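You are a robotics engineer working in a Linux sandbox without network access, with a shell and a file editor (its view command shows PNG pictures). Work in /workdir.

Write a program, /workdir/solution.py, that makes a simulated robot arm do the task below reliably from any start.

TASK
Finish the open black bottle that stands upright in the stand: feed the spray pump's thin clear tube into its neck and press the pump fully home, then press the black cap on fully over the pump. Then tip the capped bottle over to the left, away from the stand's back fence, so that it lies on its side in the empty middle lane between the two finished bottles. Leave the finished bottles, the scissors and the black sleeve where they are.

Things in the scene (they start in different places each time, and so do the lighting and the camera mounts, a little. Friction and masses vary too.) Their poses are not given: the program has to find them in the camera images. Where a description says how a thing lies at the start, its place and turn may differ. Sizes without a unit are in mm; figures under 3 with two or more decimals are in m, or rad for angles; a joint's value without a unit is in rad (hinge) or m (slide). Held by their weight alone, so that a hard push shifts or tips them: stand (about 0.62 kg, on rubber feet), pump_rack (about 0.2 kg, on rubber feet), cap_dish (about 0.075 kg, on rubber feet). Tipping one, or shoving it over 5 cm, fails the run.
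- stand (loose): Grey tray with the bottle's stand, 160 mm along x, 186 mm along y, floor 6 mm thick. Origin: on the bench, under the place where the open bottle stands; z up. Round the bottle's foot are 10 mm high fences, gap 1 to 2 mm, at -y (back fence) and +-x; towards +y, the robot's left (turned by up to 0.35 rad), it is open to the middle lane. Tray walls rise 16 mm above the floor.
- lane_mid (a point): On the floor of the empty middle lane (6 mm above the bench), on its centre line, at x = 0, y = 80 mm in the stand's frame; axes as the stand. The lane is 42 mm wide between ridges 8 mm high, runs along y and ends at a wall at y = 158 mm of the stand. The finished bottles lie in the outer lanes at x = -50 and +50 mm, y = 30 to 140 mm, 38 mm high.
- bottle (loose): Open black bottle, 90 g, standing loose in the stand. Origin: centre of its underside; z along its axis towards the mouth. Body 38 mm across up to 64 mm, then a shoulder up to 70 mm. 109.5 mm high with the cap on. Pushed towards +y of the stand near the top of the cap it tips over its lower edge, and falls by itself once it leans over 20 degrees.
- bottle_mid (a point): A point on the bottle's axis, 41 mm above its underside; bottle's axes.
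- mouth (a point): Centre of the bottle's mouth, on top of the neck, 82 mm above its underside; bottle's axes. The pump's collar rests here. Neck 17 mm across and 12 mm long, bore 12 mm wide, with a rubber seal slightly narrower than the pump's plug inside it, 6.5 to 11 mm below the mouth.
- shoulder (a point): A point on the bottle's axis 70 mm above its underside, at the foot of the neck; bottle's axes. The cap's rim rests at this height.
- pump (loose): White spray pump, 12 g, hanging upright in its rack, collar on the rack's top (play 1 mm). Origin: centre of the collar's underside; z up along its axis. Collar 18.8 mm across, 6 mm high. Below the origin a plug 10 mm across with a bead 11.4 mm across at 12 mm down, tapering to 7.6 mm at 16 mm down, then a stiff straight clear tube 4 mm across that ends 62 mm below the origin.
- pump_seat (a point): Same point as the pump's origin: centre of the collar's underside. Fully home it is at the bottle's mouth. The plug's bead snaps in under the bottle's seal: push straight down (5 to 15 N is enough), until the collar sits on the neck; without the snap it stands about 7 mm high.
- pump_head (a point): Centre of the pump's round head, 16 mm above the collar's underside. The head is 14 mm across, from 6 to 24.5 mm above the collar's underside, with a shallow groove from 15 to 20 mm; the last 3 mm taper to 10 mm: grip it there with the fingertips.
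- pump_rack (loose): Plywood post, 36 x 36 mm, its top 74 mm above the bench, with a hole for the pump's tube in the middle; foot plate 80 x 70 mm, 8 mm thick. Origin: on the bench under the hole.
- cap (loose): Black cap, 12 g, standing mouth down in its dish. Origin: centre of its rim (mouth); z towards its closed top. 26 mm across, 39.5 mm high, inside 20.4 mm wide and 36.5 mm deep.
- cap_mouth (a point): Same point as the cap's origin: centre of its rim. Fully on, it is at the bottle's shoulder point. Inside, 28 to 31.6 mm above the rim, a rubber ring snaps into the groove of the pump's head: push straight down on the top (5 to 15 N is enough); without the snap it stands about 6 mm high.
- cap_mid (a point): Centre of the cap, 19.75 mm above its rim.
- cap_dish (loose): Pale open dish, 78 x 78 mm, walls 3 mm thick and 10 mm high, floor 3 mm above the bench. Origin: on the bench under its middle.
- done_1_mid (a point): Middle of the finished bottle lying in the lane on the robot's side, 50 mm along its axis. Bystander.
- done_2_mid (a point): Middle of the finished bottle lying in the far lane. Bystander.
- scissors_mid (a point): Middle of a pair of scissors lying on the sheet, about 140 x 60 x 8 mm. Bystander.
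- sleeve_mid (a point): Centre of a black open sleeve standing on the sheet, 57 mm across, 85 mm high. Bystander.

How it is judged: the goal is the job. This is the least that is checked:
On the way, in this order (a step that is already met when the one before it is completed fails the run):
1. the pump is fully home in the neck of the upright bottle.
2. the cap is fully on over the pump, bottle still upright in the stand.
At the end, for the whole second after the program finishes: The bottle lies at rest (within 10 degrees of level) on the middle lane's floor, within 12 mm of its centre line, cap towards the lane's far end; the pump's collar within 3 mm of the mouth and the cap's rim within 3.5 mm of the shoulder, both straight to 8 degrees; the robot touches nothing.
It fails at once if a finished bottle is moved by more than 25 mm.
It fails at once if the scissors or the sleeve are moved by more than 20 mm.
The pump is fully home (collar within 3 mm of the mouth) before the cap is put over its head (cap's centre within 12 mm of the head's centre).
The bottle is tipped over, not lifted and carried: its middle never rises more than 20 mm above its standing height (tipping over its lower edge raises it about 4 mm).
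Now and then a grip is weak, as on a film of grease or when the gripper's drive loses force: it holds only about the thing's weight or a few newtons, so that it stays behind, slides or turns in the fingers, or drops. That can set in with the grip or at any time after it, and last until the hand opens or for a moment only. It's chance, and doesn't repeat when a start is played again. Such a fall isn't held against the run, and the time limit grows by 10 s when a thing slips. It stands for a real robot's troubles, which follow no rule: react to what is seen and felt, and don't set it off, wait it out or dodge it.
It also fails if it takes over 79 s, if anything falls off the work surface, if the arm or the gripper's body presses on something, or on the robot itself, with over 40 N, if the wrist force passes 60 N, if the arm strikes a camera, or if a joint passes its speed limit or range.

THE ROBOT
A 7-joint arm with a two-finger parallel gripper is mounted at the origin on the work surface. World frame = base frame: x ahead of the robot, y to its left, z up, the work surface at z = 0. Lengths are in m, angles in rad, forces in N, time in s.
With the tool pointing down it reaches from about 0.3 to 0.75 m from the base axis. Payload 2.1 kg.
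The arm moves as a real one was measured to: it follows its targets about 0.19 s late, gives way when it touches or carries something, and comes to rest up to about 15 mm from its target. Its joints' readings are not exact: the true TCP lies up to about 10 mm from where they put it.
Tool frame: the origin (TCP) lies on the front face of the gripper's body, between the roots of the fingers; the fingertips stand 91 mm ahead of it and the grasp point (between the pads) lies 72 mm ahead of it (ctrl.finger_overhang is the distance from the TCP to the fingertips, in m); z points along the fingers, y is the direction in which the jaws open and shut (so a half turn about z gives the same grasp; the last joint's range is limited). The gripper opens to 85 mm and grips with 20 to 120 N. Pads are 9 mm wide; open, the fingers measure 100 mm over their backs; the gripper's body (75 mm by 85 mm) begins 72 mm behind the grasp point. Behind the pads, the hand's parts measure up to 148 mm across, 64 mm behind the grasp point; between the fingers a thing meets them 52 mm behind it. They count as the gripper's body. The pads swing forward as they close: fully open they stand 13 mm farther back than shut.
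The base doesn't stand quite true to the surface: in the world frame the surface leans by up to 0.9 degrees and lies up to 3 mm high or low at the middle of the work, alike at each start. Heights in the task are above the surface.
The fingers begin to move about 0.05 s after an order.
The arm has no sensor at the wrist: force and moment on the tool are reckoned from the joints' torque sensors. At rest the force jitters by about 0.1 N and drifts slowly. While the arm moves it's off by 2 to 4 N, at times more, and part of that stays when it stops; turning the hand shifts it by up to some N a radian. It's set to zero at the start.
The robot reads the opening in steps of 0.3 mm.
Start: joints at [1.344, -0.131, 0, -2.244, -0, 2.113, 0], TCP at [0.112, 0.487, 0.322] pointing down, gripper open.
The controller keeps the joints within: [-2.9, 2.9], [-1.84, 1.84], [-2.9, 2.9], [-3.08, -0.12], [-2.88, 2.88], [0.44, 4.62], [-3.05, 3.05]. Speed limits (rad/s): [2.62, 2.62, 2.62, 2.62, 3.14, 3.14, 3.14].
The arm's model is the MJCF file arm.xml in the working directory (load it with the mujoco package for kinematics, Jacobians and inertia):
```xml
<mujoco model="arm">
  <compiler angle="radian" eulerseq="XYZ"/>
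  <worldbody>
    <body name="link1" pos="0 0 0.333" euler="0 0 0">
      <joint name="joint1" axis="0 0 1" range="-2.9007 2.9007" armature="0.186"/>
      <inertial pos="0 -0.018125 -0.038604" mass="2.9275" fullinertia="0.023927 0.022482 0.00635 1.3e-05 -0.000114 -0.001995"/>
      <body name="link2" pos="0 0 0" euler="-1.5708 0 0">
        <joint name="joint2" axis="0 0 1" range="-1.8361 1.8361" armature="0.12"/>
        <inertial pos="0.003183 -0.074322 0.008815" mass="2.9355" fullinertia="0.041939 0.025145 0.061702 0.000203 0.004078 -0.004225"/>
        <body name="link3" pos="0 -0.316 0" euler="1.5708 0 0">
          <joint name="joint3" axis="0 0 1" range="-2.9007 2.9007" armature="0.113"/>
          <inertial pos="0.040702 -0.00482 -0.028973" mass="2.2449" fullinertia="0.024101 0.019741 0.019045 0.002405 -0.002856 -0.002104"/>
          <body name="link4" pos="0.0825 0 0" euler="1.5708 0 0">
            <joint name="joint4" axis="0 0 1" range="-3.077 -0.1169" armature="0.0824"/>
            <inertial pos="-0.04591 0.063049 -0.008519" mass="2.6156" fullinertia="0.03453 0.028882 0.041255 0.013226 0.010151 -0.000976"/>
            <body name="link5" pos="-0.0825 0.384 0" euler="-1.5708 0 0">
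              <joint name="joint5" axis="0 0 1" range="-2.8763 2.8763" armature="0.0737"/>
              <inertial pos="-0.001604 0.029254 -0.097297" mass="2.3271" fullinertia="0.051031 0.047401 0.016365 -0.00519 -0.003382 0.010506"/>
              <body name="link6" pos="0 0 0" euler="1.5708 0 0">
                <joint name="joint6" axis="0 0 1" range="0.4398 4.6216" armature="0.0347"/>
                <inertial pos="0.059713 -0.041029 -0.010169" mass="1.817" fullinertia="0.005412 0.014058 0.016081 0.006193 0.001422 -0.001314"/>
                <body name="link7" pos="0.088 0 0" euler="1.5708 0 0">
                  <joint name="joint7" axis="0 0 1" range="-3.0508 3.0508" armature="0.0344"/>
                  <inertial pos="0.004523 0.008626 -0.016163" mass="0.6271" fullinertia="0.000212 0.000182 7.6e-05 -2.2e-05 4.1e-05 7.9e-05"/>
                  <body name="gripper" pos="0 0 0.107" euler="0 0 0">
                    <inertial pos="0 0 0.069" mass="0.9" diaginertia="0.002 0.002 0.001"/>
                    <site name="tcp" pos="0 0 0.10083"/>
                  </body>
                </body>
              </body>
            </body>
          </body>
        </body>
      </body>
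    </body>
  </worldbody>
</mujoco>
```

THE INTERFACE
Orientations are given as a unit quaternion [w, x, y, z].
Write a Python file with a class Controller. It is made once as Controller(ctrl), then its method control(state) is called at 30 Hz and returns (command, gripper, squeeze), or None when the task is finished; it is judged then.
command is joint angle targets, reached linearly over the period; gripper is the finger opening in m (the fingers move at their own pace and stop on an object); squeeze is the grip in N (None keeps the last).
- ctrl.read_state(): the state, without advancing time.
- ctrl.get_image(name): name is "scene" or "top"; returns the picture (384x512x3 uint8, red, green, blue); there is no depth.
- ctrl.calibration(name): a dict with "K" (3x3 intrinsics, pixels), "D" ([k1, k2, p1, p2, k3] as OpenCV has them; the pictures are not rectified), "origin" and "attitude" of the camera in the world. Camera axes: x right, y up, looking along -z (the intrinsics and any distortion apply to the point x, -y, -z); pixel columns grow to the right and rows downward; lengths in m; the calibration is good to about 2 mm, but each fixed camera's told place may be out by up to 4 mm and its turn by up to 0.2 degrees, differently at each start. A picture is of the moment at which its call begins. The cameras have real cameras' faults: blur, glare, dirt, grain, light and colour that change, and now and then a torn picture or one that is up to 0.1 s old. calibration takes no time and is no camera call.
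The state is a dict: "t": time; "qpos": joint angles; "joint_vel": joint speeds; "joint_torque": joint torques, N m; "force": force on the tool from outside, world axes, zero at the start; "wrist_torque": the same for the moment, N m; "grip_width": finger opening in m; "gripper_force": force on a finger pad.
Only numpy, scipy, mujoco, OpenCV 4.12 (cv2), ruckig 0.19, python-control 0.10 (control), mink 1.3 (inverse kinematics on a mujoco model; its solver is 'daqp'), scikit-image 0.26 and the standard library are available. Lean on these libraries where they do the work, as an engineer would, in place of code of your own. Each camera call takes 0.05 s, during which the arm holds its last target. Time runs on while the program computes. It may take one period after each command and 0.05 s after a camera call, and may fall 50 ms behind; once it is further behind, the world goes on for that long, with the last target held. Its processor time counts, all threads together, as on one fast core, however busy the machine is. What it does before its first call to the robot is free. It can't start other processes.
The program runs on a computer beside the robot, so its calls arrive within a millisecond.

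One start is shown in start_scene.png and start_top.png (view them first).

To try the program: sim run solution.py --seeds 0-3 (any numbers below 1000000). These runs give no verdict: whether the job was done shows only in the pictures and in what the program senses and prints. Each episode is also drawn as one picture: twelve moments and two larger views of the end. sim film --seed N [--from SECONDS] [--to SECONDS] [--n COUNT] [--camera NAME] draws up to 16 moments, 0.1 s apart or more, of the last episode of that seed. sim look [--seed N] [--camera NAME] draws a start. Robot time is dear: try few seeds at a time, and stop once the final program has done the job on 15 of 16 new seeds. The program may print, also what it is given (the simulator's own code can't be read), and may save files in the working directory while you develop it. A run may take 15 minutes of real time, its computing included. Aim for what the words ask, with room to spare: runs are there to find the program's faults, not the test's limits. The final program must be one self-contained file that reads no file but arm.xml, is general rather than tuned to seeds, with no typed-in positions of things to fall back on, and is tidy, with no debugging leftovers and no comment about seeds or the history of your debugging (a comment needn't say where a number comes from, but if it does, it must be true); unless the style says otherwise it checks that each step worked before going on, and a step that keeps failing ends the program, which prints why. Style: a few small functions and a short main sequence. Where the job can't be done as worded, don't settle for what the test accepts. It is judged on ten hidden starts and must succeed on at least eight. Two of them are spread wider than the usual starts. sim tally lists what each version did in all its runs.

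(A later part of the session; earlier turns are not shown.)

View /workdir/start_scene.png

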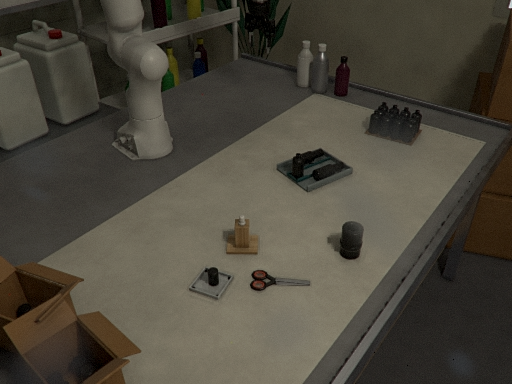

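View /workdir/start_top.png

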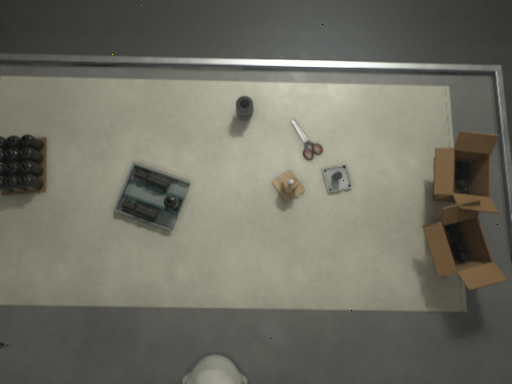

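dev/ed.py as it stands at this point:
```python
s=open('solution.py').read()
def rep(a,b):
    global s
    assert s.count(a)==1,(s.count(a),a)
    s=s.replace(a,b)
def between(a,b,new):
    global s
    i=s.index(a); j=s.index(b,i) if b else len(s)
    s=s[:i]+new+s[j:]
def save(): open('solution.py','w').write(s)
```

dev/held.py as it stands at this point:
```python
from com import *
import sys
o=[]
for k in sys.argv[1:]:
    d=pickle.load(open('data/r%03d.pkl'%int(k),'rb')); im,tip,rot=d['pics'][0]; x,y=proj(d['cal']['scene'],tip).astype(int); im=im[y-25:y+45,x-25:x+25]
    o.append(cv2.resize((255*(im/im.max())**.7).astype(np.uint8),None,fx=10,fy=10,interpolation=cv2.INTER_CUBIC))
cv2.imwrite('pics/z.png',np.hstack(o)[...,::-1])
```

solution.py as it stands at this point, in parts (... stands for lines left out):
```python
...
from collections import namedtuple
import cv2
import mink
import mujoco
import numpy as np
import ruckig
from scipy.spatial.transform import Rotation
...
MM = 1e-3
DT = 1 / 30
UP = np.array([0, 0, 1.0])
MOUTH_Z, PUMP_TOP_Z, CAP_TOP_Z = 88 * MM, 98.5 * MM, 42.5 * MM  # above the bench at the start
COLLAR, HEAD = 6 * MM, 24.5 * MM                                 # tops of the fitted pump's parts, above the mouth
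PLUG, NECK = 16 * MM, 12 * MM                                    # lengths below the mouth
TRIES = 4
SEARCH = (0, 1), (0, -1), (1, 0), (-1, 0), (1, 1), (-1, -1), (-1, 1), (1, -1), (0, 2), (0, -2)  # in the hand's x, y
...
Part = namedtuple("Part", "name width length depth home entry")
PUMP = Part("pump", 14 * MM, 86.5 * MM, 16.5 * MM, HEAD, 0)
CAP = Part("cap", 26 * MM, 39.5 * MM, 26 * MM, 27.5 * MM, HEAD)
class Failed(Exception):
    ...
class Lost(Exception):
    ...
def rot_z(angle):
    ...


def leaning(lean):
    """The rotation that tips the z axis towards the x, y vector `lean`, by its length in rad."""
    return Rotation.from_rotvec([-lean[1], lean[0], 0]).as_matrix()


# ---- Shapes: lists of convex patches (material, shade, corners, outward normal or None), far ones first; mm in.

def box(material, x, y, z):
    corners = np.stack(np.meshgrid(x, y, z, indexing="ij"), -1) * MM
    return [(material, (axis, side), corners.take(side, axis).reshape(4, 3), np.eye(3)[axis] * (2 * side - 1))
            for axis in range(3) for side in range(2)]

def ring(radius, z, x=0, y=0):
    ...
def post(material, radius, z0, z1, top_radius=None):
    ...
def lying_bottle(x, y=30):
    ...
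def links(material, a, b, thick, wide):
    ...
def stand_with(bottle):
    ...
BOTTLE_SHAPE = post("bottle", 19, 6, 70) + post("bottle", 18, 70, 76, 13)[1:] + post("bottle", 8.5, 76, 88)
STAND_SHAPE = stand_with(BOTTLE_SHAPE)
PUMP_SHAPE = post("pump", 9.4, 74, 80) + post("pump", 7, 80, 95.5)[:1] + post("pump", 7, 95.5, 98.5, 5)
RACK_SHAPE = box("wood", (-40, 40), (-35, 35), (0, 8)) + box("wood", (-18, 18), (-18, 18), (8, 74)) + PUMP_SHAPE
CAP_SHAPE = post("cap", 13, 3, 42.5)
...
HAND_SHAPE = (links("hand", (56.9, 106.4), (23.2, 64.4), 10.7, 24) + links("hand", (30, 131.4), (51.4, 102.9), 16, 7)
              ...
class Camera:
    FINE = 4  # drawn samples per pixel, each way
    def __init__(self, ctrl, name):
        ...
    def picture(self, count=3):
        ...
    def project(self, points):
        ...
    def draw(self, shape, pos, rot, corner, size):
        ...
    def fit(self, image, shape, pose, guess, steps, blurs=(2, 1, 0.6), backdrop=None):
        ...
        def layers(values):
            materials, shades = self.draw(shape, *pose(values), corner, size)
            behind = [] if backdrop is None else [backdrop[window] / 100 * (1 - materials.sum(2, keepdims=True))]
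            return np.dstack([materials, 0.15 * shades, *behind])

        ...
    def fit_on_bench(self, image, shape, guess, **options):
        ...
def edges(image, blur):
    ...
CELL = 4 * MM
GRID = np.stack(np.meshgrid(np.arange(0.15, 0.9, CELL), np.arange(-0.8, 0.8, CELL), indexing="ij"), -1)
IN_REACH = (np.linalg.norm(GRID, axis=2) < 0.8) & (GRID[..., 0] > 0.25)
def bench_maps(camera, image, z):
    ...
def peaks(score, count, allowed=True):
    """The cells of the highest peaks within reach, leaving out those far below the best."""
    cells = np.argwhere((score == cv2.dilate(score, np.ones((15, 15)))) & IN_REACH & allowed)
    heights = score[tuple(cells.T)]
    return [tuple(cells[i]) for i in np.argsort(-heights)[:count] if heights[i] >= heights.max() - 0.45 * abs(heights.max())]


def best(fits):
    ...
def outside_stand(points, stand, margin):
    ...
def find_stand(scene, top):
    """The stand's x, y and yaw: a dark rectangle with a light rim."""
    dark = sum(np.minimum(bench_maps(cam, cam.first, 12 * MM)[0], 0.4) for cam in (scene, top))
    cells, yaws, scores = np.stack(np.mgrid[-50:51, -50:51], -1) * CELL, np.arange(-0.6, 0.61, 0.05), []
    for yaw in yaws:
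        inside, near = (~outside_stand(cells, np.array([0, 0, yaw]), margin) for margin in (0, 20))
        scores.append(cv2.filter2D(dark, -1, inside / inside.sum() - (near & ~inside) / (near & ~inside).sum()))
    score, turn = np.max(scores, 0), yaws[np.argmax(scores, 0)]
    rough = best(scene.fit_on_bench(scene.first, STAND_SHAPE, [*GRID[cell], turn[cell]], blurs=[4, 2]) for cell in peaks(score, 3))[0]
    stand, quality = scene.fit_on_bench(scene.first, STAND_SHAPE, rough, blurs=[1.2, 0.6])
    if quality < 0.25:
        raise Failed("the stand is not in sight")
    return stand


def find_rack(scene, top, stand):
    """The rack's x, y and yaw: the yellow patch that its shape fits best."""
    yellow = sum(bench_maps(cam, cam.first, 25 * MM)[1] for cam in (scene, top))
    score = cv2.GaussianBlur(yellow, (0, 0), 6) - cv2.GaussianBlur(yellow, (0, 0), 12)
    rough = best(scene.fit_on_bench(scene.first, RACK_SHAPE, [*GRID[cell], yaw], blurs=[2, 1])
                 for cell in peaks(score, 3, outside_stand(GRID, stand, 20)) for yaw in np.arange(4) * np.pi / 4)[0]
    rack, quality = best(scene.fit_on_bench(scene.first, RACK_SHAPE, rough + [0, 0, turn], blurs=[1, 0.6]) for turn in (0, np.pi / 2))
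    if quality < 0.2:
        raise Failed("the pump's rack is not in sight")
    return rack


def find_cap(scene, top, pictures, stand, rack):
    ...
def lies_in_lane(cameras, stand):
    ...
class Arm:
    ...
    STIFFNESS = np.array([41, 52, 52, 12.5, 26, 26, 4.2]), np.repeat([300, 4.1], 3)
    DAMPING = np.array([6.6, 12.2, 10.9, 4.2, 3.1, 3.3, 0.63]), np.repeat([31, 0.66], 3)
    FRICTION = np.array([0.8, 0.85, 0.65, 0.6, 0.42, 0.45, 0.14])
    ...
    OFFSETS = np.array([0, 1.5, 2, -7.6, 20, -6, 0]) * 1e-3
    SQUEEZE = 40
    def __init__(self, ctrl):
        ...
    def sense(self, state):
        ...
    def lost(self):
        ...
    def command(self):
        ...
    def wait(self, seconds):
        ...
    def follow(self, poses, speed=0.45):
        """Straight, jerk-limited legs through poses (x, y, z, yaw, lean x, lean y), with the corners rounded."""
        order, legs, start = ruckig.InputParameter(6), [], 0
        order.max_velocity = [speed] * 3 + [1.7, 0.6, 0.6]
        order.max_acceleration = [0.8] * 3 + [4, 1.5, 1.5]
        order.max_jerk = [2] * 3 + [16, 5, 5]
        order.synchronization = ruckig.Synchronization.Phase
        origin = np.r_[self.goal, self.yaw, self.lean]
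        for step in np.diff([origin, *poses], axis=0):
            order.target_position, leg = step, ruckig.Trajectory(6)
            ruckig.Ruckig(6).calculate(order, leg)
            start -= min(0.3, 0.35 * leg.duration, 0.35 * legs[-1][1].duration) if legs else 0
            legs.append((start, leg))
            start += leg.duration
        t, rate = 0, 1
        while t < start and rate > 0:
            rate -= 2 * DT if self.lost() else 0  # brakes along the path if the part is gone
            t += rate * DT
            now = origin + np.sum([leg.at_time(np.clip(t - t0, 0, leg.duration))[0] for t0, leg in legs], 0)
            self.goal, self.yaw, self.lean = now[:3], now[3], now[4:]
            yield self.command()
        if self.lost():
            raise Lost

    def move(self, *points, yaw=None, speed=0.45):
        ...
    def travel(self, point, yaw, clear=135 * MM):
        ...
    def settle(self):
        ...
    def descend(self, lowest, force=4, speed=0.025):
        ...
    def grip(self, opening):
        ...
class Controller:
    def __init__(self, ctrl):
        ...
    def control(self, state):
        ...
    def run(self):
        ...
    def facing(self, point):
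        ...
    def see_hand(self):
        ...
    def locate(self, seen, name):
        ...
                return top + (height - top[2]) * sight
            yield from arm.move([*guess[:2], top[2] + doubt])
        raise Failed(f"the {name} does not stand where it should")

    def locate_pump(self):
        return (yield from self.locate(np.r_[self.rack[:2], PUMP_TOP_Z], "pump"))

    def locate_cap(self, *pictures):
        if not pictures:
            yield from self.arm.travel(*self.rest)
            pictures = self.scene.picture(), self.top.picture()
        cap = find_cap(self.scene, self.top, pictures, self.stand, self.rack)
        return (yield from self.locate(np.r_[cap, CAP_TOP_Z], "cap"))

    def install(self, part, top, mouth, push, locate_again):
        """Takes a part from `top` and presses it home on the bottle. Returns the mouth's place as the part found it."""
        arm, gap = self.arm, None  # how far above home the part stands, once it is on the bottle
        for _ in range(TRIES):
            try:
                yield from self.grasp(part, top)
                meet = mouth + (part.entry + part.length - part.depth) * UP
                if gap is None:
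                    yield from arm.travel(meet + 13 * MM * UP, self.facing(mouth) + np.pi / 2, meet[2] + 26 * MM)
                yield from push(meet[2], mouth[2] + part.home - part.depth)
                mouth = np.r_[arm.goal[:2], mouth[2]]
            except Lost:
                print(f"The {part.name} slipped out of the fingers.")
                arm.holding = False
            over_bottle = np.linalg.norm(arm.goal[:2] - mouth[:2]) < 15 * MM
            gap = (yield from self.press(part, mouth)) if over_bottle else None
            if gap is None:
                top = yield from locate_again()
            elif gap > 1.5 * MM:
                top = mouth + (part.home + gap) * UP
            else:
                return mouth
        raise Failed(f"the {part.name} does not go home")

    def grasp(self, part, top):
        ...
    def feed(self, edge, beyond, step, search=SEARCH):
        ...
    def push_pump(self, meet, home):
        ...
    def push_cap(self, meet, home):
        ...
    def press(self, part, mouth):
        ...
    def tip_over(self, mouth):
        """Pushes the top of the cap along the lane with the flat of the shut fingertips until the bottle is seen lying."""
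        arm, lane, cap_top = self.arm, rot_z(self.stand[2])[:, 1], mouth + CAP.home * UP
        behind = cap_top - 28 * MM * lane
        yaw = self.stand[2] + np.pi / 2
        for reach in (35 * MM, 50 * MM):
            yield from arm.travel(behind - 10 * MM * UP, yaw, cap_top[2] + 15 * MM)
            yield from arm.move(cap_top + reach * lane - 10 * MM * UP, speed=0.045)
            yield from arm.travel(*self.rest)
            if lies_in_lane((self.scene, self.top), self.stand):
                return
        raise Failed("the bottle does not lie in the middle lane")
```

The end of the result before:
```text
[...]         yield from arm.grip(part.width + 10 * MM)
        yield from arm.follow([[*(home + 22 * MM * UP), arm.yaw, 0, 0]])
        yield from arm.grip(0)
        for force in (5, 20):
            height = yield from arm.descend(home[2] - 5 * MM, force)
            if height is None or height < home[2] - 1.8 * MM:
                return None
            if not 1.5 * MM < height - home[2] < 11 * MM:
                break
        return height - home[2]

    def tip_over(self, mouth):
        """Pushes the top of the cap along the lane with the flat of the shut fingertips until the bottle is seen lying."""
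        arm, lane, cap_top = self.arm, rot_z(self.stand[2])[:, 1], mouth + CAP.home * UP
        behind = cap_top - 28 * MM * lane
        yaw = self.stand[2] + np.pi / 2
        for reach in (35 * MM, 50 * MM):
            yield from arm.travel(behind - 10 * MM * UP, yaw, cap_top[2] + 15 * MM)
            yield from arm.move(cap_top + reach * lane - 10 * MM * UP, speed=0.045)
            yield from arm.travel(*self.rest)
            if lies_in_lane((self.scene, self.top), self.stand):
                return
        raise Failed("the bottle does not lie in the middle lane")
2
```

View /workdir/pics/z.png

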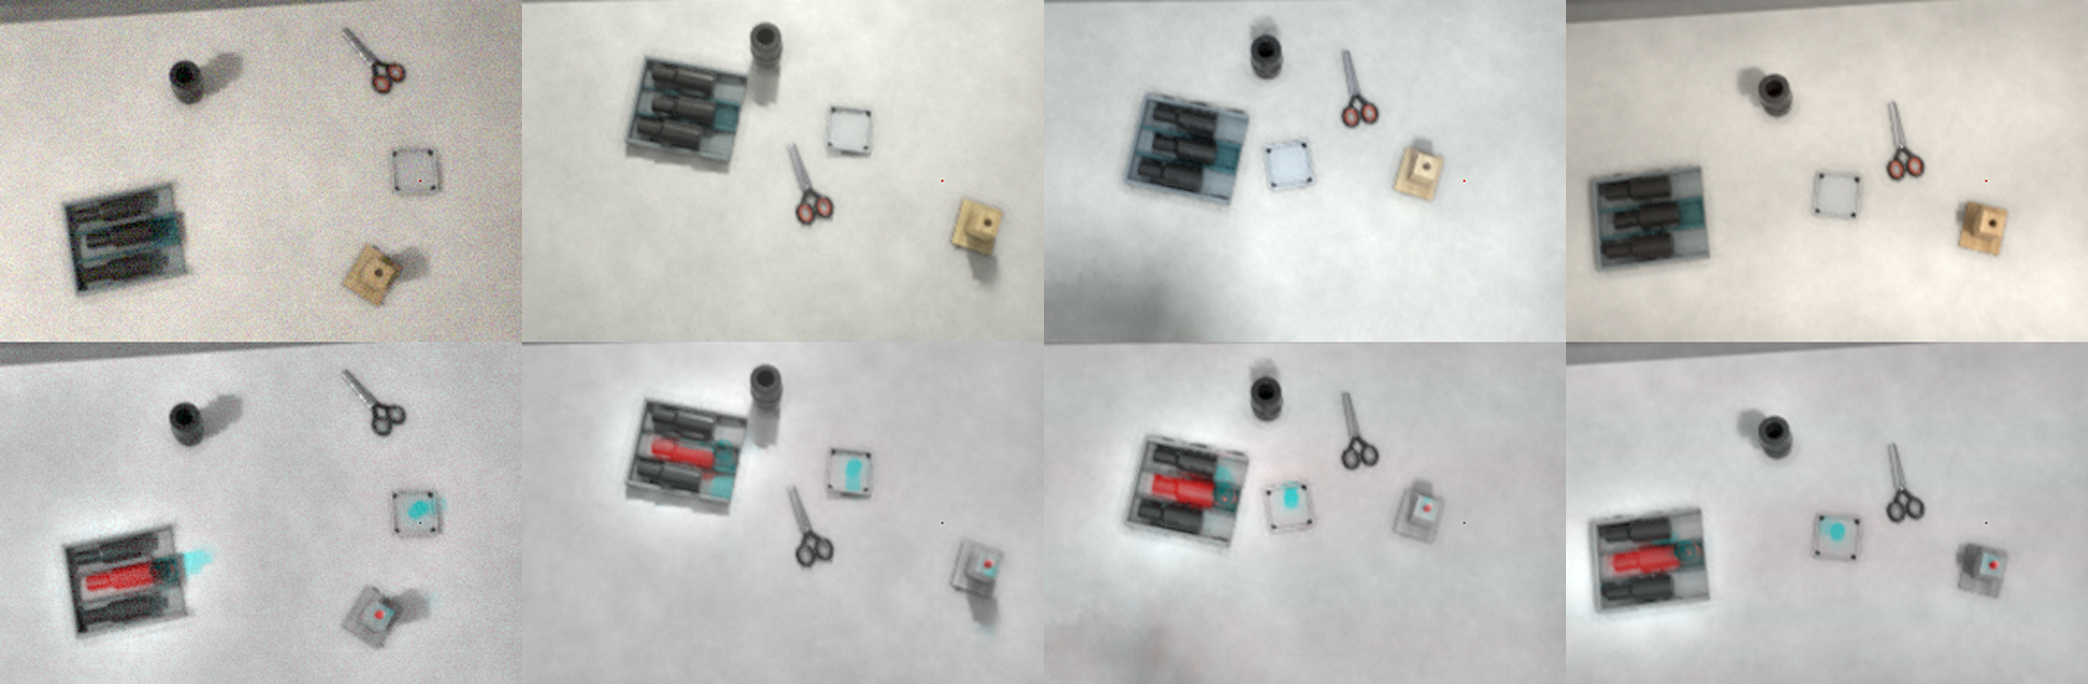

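```bash
cd /workdir; python - <<'E'
import sys; sys.path.insert(0,'dev')
from ed import *
rep("[1.7, 0.6, 0.6]","[1.55, 0.6, 0.6]")
rep("np.diff([origin, *poses], axis=0):","np.diff([origin, *poses], axis=0).round(6):")
rep("turn[cell]], blurs=[4, 2]) for cell","turn[cell]], blurs=[4, 2])\n                 for cell")
rep("blurs=[1, 0.6]) for turn in","blurs=[1, 0.6])\n                         for turn in")
rep('''    return [tuple(cells[i]) for i in np.argsort(-heights)[:count] if heights[i] >= heights.max() - 0.45 * abs(heights.max())]''',
'''    least = heights.max() - 0.45 * abs(heights.max())
    return [tuple(cells[i]) for i in np.argsort(-heights)[:count] if heights[i] >= least]''')
rep('''        behind = cap_top - 28 * MM * lane
        yaw = self.stand[2] + np.pi / 2
''','''        behind, yaw = cap_top - 28 * MM * lane, self.stand[2] + np.pi / 2
''')
rep("far ones first; mm in.","far ones first. Sizes in mm.")
rep("            return np.dstack([materials, 0.15 * shades, *behind])","            return np.dstack([materials, 0.15 * shades, *behind])  # scaled so that shades stay near their material's colour")
rep("            else:\n                return mouth","            else:\n                print(f\"The {part.name} is home (felt {gap / MM:+.1f} mm from its nominal height).\")\n                return mouth")
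rep("    def locate_cap(self, *pictures):\n","    def locate_cap(self, *pictures):\n        \"\"\"Locates the cap from the given scene and top pictures, or else from new ones.\"\"\"\n")
save()
E
python - <<'E'
import ruckig,numpy as np
r=np.random.default_rng(0); bad=0
for i in range(100000):
    o=ruckig.InputParameter(6); o.max_velocity=[r.choice([.04,.08,.45])]*3+[1.55,.6,.6]; o.max_acceleration=[.8]*3+[4,1.5,1.5]; o.max_jerk=[2]*3+[16,5,5]; o.synchronization=ruckig.Synchronization.Phase
    s=(r.normal(size=6)*10.**r.integers(-7,0,6)*(r.random(6)<.6)).round(6); o.target_position=s; t=ruckig.Trajectory(6)
    try: ruckig.Ruckig(6).calculate(o,t); bad+=not np.allclose(t.at_time(t.duration)[0],s,atol=1e-6)
    except Exception: bad+=1
print('planner errors',bad)
E
sim run solution.py --seeds 3000-3007 | grep -v 'printed\|drawn' | sed 's/(forces.*limit)//'
```

```text
seed 3000: ran (58.56 s, 1.94 s of it while the program computed)
  peaks : {'wrist_N': 20.47, 'joint_speed': 0.62}
    The pump is home (felt +0.2 mm from its nominal height).
    The cap is home (felt +0.1 mm from its nominal height).
    Done: the finished bottle lies in the middle lane.
seed 3001: ran (58.96 s, 1.61 s of it while the program computed)
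  peaks : {'wrist_N': 20.48, 'joint_speed': 0.68}
    The pump is home (felt +0.2 mm from its nominal height).
    The cap is home (felt +0.2 mm from its nominal height).
    Done: the finished bottle lies in the middle lane.
seed 3002: ran (59.5 s, 1.65 s of it while the program computed)
  peaks : {'wrist_N': 20.74, 'joint_speed': 0.67}
    The pump is home (felt +0.2 mm from its nominal height).
    The cap is home (felt +0.4 mm from its nominal height).
    Done: the finished bottle lies in the middle lane.
seed 3003: ran (58.81 s, 1.72 s of it while the program computed)
  peaks : {'wrist_N': 19.91, 'joint_speed': 0.62}
    The pump is home (felt +0.1 mm from its nominal height).
    The cap is home (felt +0.1 mm from its nominal height).
    Done: the finished bottle lies in the middle lane.
seed 3004: ran (53.53 s, 1.51 s of it while the program computed)
  peaks : {'wrist_N': 21.75, 'joint_speed': 0.57}
    The pump is home (felt +0.2 mm from its nominal height).
    The cap is home (felt +0.2 mm from its nominal height).
    Done: the finished bottle lies in the middle lane.
seed 3005: ran (59.68 s, 1.29 s of it while the program computed)
  peaks : {'wrist_N': 14.92, 'joint_speed': 0.68}
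    The pump is home (felt +0.0 mm from its nominal height).
    The cap is home (felt +0.0 mm from its nominal height).
    Done: the finished bottle lies in the middle lane.
seed 3006: ran (55.36 s, 1.51 s of it while the program computed)
  peaks : {'wrist_N': 21.62, 'joint_speed': 0.69}
    The pump is home (felt +0.2 mm from its nominal height).
    The cap is home (felt +0.2 mm from its nominal height).
    Done: the finished bottle lies in the middle lane.
seed 3007: ran (58.61 s, 1.26 s of it while the program computed)
  peaks : {'wrist_N': 16.88, 'joint_speed': 0.69}
    The pump is home (felt +0.2 mm from its nominal height).
    The cap is home (felt +0.2 mm from its nominal height).
    Done: the finished bottle lies in the middle lane.
8 run
Traceback (most recent call last):
  File "<stdin>", line 1, in <module>
ImportError: libstdc++.so.6: cannot open shared object file: No such file or directory
```

```bash
cd /workdir; python - <<'E'
import solution,ruckig,numpy as np
r=np.random.default_rng(0); bad=0
for i in range(100000):
    o=ruckig.InputParameter(6); o.max_velocity=[r.choice([.04,.08,.45])]*3+[1.55,.6,.6]; o.max_acceleration=[.8]*3+[4,1.5,1.5]; o.max_jerk=[2]*3+[16,5,5]; o.synchronization=ruckig.Synchronization.Phase
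    s=(r.normal(size=6)*10.**r.integers(-7,0,6)*(r.random(6)<.6)).round(6); o.target_position=s; t=ruckig.Trajectory(6)
    try: ruckig.Ruckig(6).calculate(o,t); bad+=not np.allclose(t.at_time(t.duration)[0],s,atol=1e-6)
    except Exception: bad+=1
print('planner errors',bad)
E
sim run solution.py --seeds 3008-3015 | grep -v 'printed\|drawn' | sed 's/(forces.*limit)//'; sim tally | tail -4
python - <<'E'
import cv2,glob,numpy as np
o=[]
for s in range(3000,3016):
    im=cv2.imread(glob.glob(f'pics/film_*_{s}.png')[0])[675:,:600][100:340,110:470]; im=cv2.resize(cv2.convertScaleAbs(im,alpha=1.5),None,fx=1.45,fy=1.45,interpolation=cv2.INTER_CUBIC); cv2.putText(im,str(s),(5,22),0,.7,(0,0,255),2); o.append(im)
cv2.imwrite('pics/z.png',np.vstack([np.hstack(o[i:i+4]) for i in range(0,16,4)]))
E
```

View /workdir/pics/z.png

```text
planner errors 0
seed 3008: ran (58.31 s, 2.12 s of it while the program computed)
  peaks : {'wrist_N': 12.59, 'joint_speed': 0.61}
    The pump is home (felt +0.2 mm from its nominal height).
    The cap is home (felt +0.2 mm from its nominal height).
    Done: the finished bottle lies in the middle lane.
seed 3009: ran (58.13 s, 1.54 s of it while the program computed)
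  peaks : {'wrist_N': 18.01, 'joint_speed': 0.63}
    The pump is home (felt +0.1 mm from its nominal height).
    The cap is home (felt +0.3 mm from its nominal height).
    Done: the finished bottle lies in the middle lane.
seed 3010: ran (57.62 s, 1.3 s of it while the program computed)
  peaks : {'wrist_N': 19.32, 'joint_speed': 0.61}
    The pump is home (felt +0.1 mm from its nominal height).
    The cap is home (felt +0.1 mm from its nominal height).
    Done: the finished bottle lies in the middle lane.
seed 3011: ran (54.63 s, 1.51 s of it while the program computed)
  peaks : {'wrist_N': 20.3, 'joint_speed': 0.62}
    The pump is home (felt +0.2 mm from its nominal height).
    The cap is home (felt +0.2 mm from its nominal height).
    Done: the finished bottle lies in the middle lane.
seed 3012: ran (54.93 s, 2.08 s of it while the program computed)
  peaks : {'wrist_N': 12.05, 'joint_speed': 0.67}
    The pump is home (felt +0.2 mm from its nominal height).
    The cap is home (felt +0.2 mm from its nominal height).
    Done: the finished bottle lies in the middle lane.
seed 3013: ran (61.05 s, 2.3 s of it while the program computed)
  peaks : {'wrist_N': 20.1, 'joint_speed': 0.68}
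    The pump is home (felt +0.2 mm from its nominal height).
    The cap is home (felt +0.2 mm from its nominal height).
    Done: the finished bottle lies in the middle lane.
seed 3014: ran (58.26 s, 1.61 s of it while the program computed)
  peaks : {'wrist_N': 21.62, 'joint_speed': 0.68}
    The pump is home (felt +0.1 mm from its nominal height).
    The cap is home (felt +0.1 mm from its nominal height).
    Done: the finished bottle lies in the middle lane.
seed 3015: ran (58.99 s, 1.64 s of it while the program computed)
  peaks : {'wrist_N': 18.3, 'joint_speed': 0.68}
    The pump is home (felt +0.2 mm from its nominal height).
    The cap is home (felt +0.2 mm from its nominal height).
    Done: the finished bottle lies in the middle lane.
8 run
version 11, dev/grab.py: 42 runs, on seeds 100-141; peak wrist force 0 N, highest fall 0 mm
version 12, dev/run.py: 8 runs, on seeds 200-207; peak wrist force 22 N, highest fall 39 mm
version 13, dev/run.py: 4 runs, on seeds 200-202,205; peak wrist force 21 N, highest fall 39 mm
version 14, solution.py as it stands: 16 runs, on seeds 3000-3015; peak wrist force 22 N, highest fall 40 mm
```

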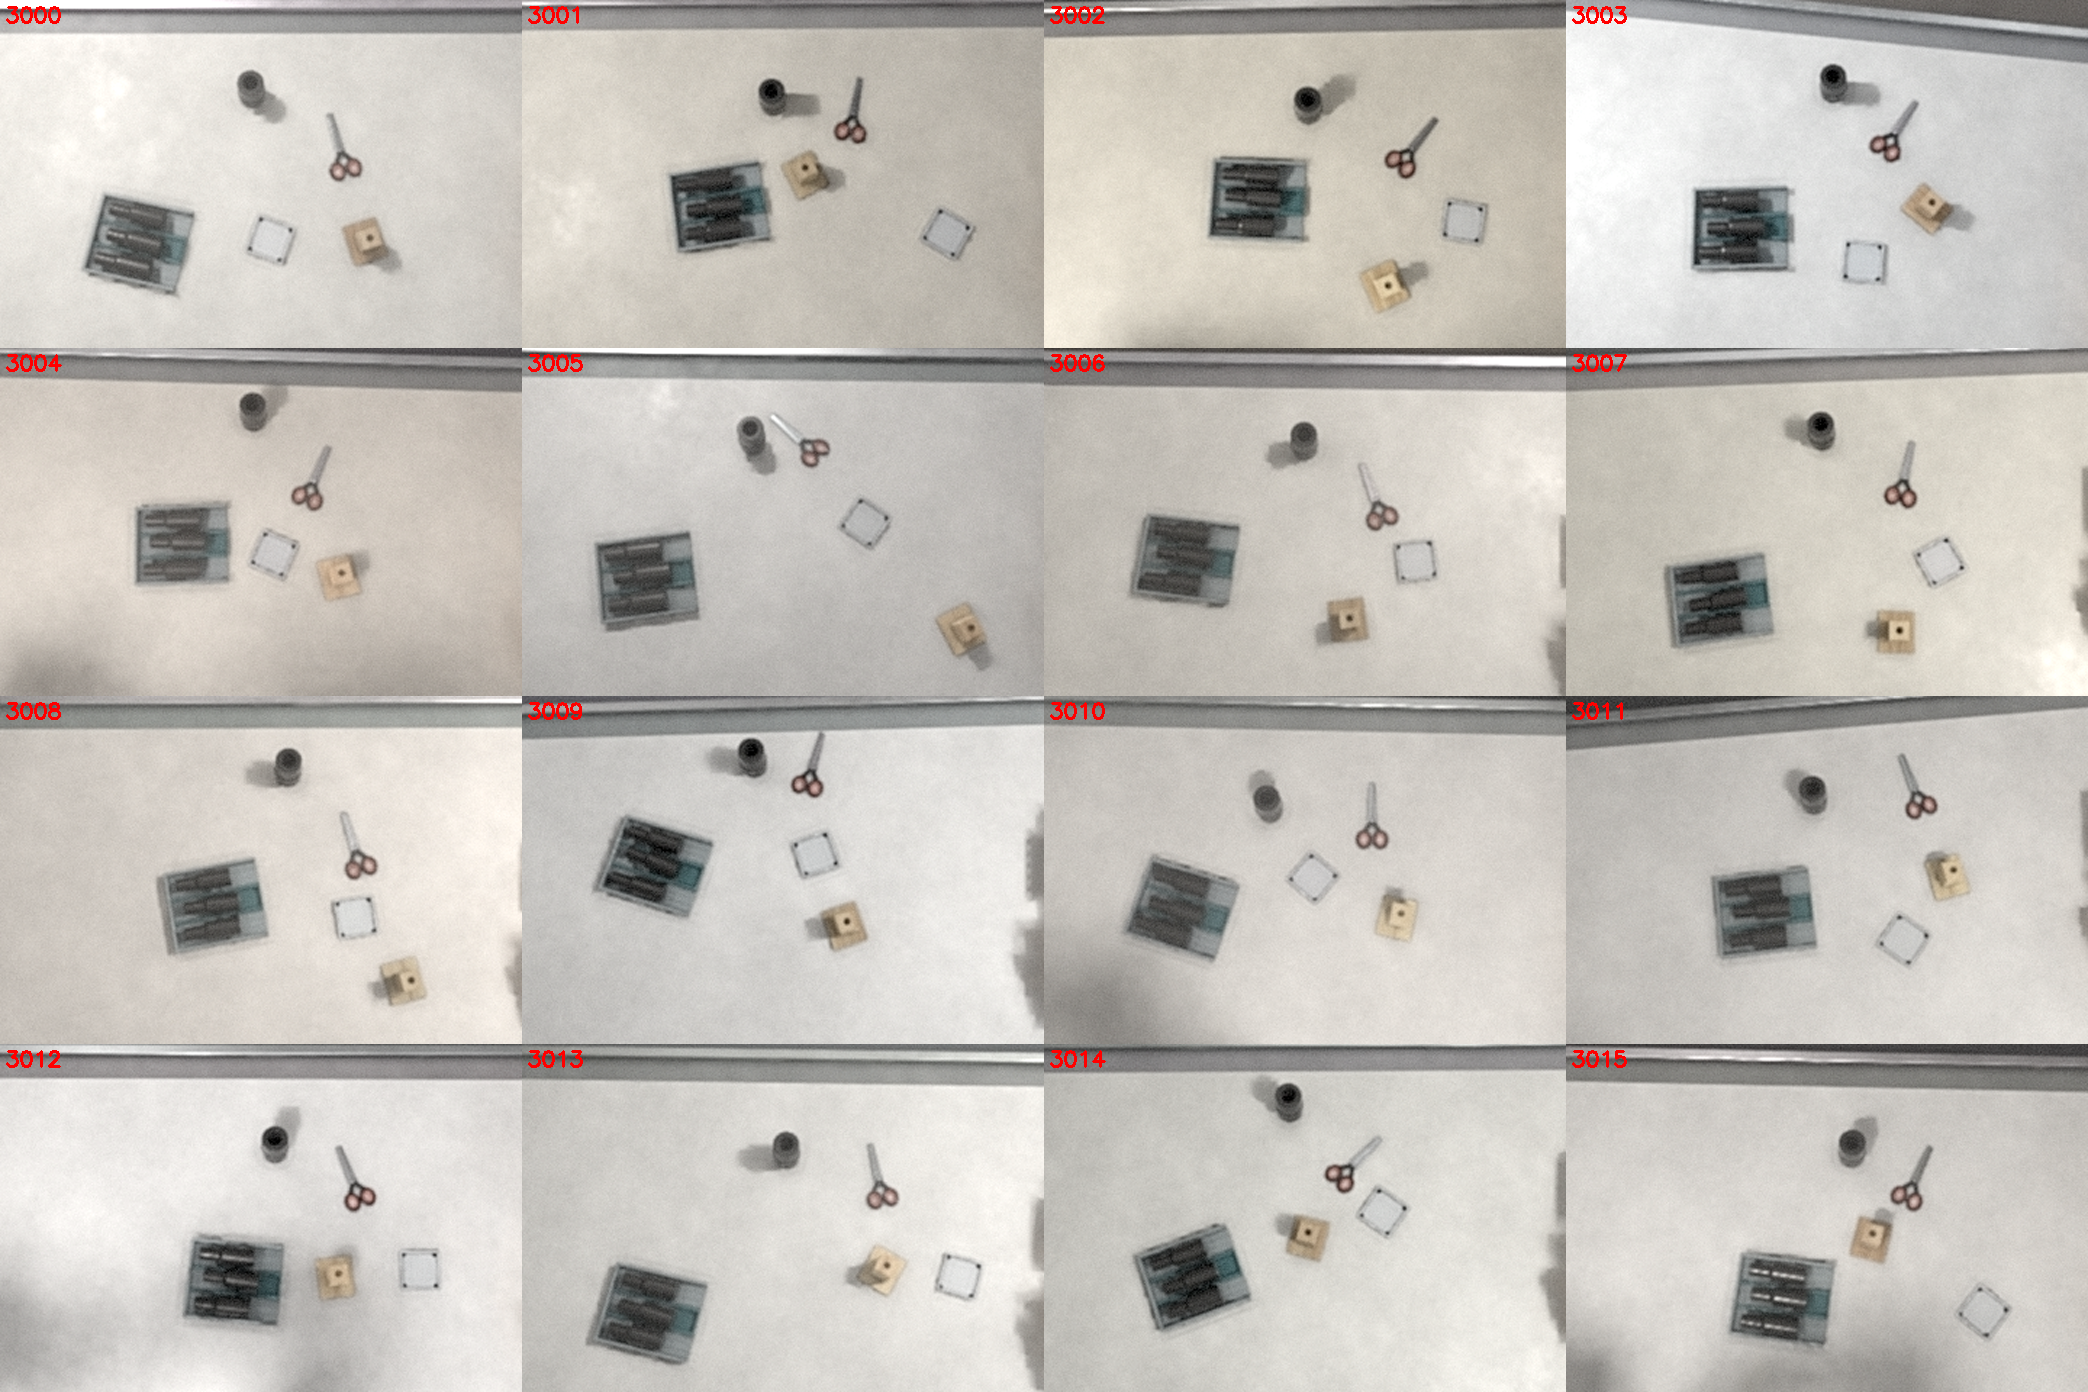

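```bash
cd /workdir; python - <<'E'
import cv2,glob,numpy as np
o=[]
for s,(x,y) in ((3002,(215,198)),(3007,(155,252)),(3009,(132,170)),(3014,(150,232))):
    im=cv2.imread(glob.glob(f'pics/film_*_{s}.png')[0])[675:,:600]; x=int(x/1.45)+110; y=int(y/1.45)+100
    o.append(cv2.resize((255*(im[y-48:y+48,x-50:x+50]/170.)**.7).clip(0,255).astype(np.uint8),None,fx=5,fy=5,interpolation=cv2.INTER_CUBIC))
cv2.imwrite('pics/z.png',np.hstack(o))
E
sim tally; wc -l solution.py
```

View /workdir/pics/z.png

```text
versions 1-2: 15 runs
version 3, dev/run.py: 1 runs, on seeds 1; peak wrist force 16 N, highest fall 0 mm
version 4, dev/run.py: 1 runs, on seeds 2; peak wrist force 18 N, highest fall 0 mm
version 5, dev/run.py: 4 runs, on seeds 2-5; peak wrist force 24 N, highest fall 40 mm
version 6, dev/run.py: 4 runs, on seeds 6-9; peak wrist force 21 N, highest fall 30 mm
version 7, dev/run10.py: 1 runs, on seeds 10; peak wrist force 34 N, highest fall 38 mm
version 8, dev/run11.py: 1 runs, on seeds 11; peak wrist force 23 N, highest fall 39 mm
version 9, dev/run12.py: 1 runs, on seeds 12; peak wrist force 12 N, highest fall 106 mm
version 10, dev/run13.py: 1 runs, on seeds 13; peak wrist force 14 N, highest fall 66 mm
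version 11, dev/grab.py: 42 runs, on seeds 100-141; peak wrist force 0 N, highest fall 0 mm
version 12, dev/run.py: 8 runs, on seeds 200-207; peak wrist force 22 N, highest fall 39 mm
version 13, dev/run.py: 4 runs, on seeds 200-202,205; peak wrist force 21 N, highest fall 39 mm
version 14, solution.py as it stands: 16 runs, on seeds 3000-3015; peak wrist force 22 N, highest fall 40 mm
584 solution.py
```

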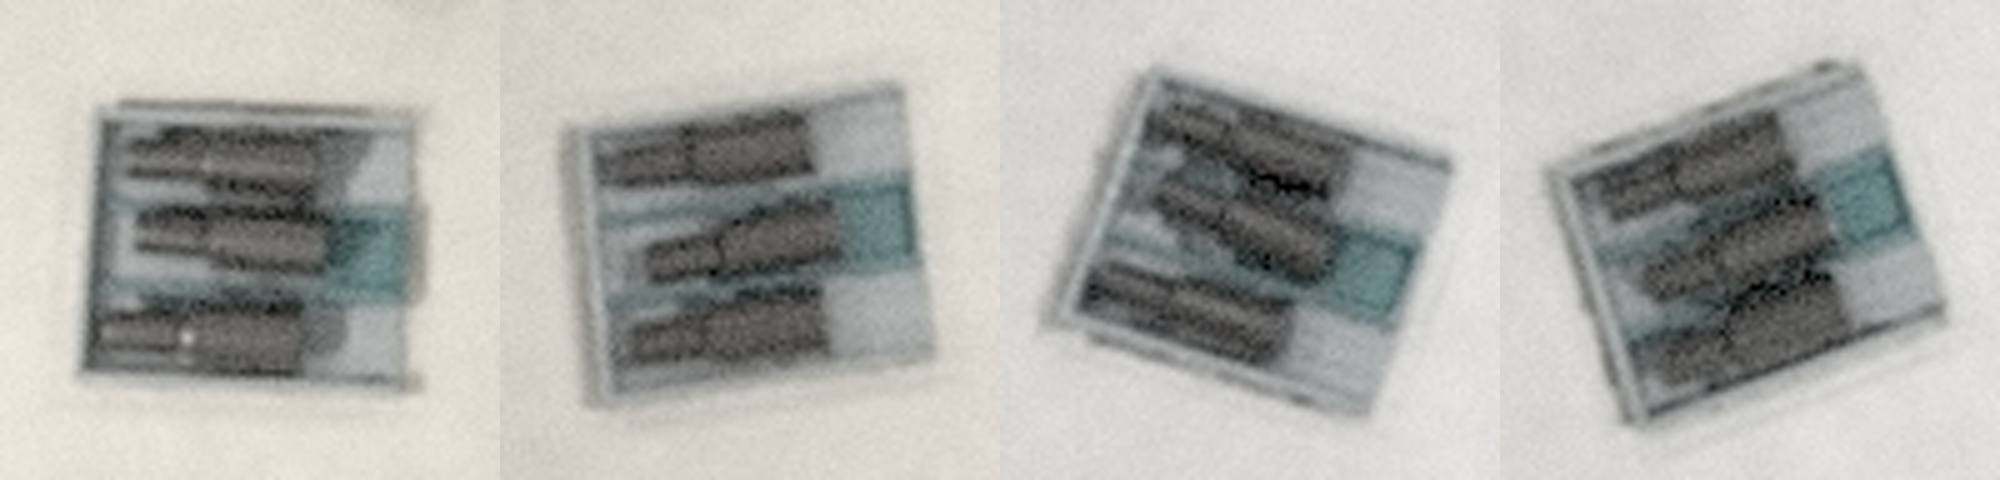

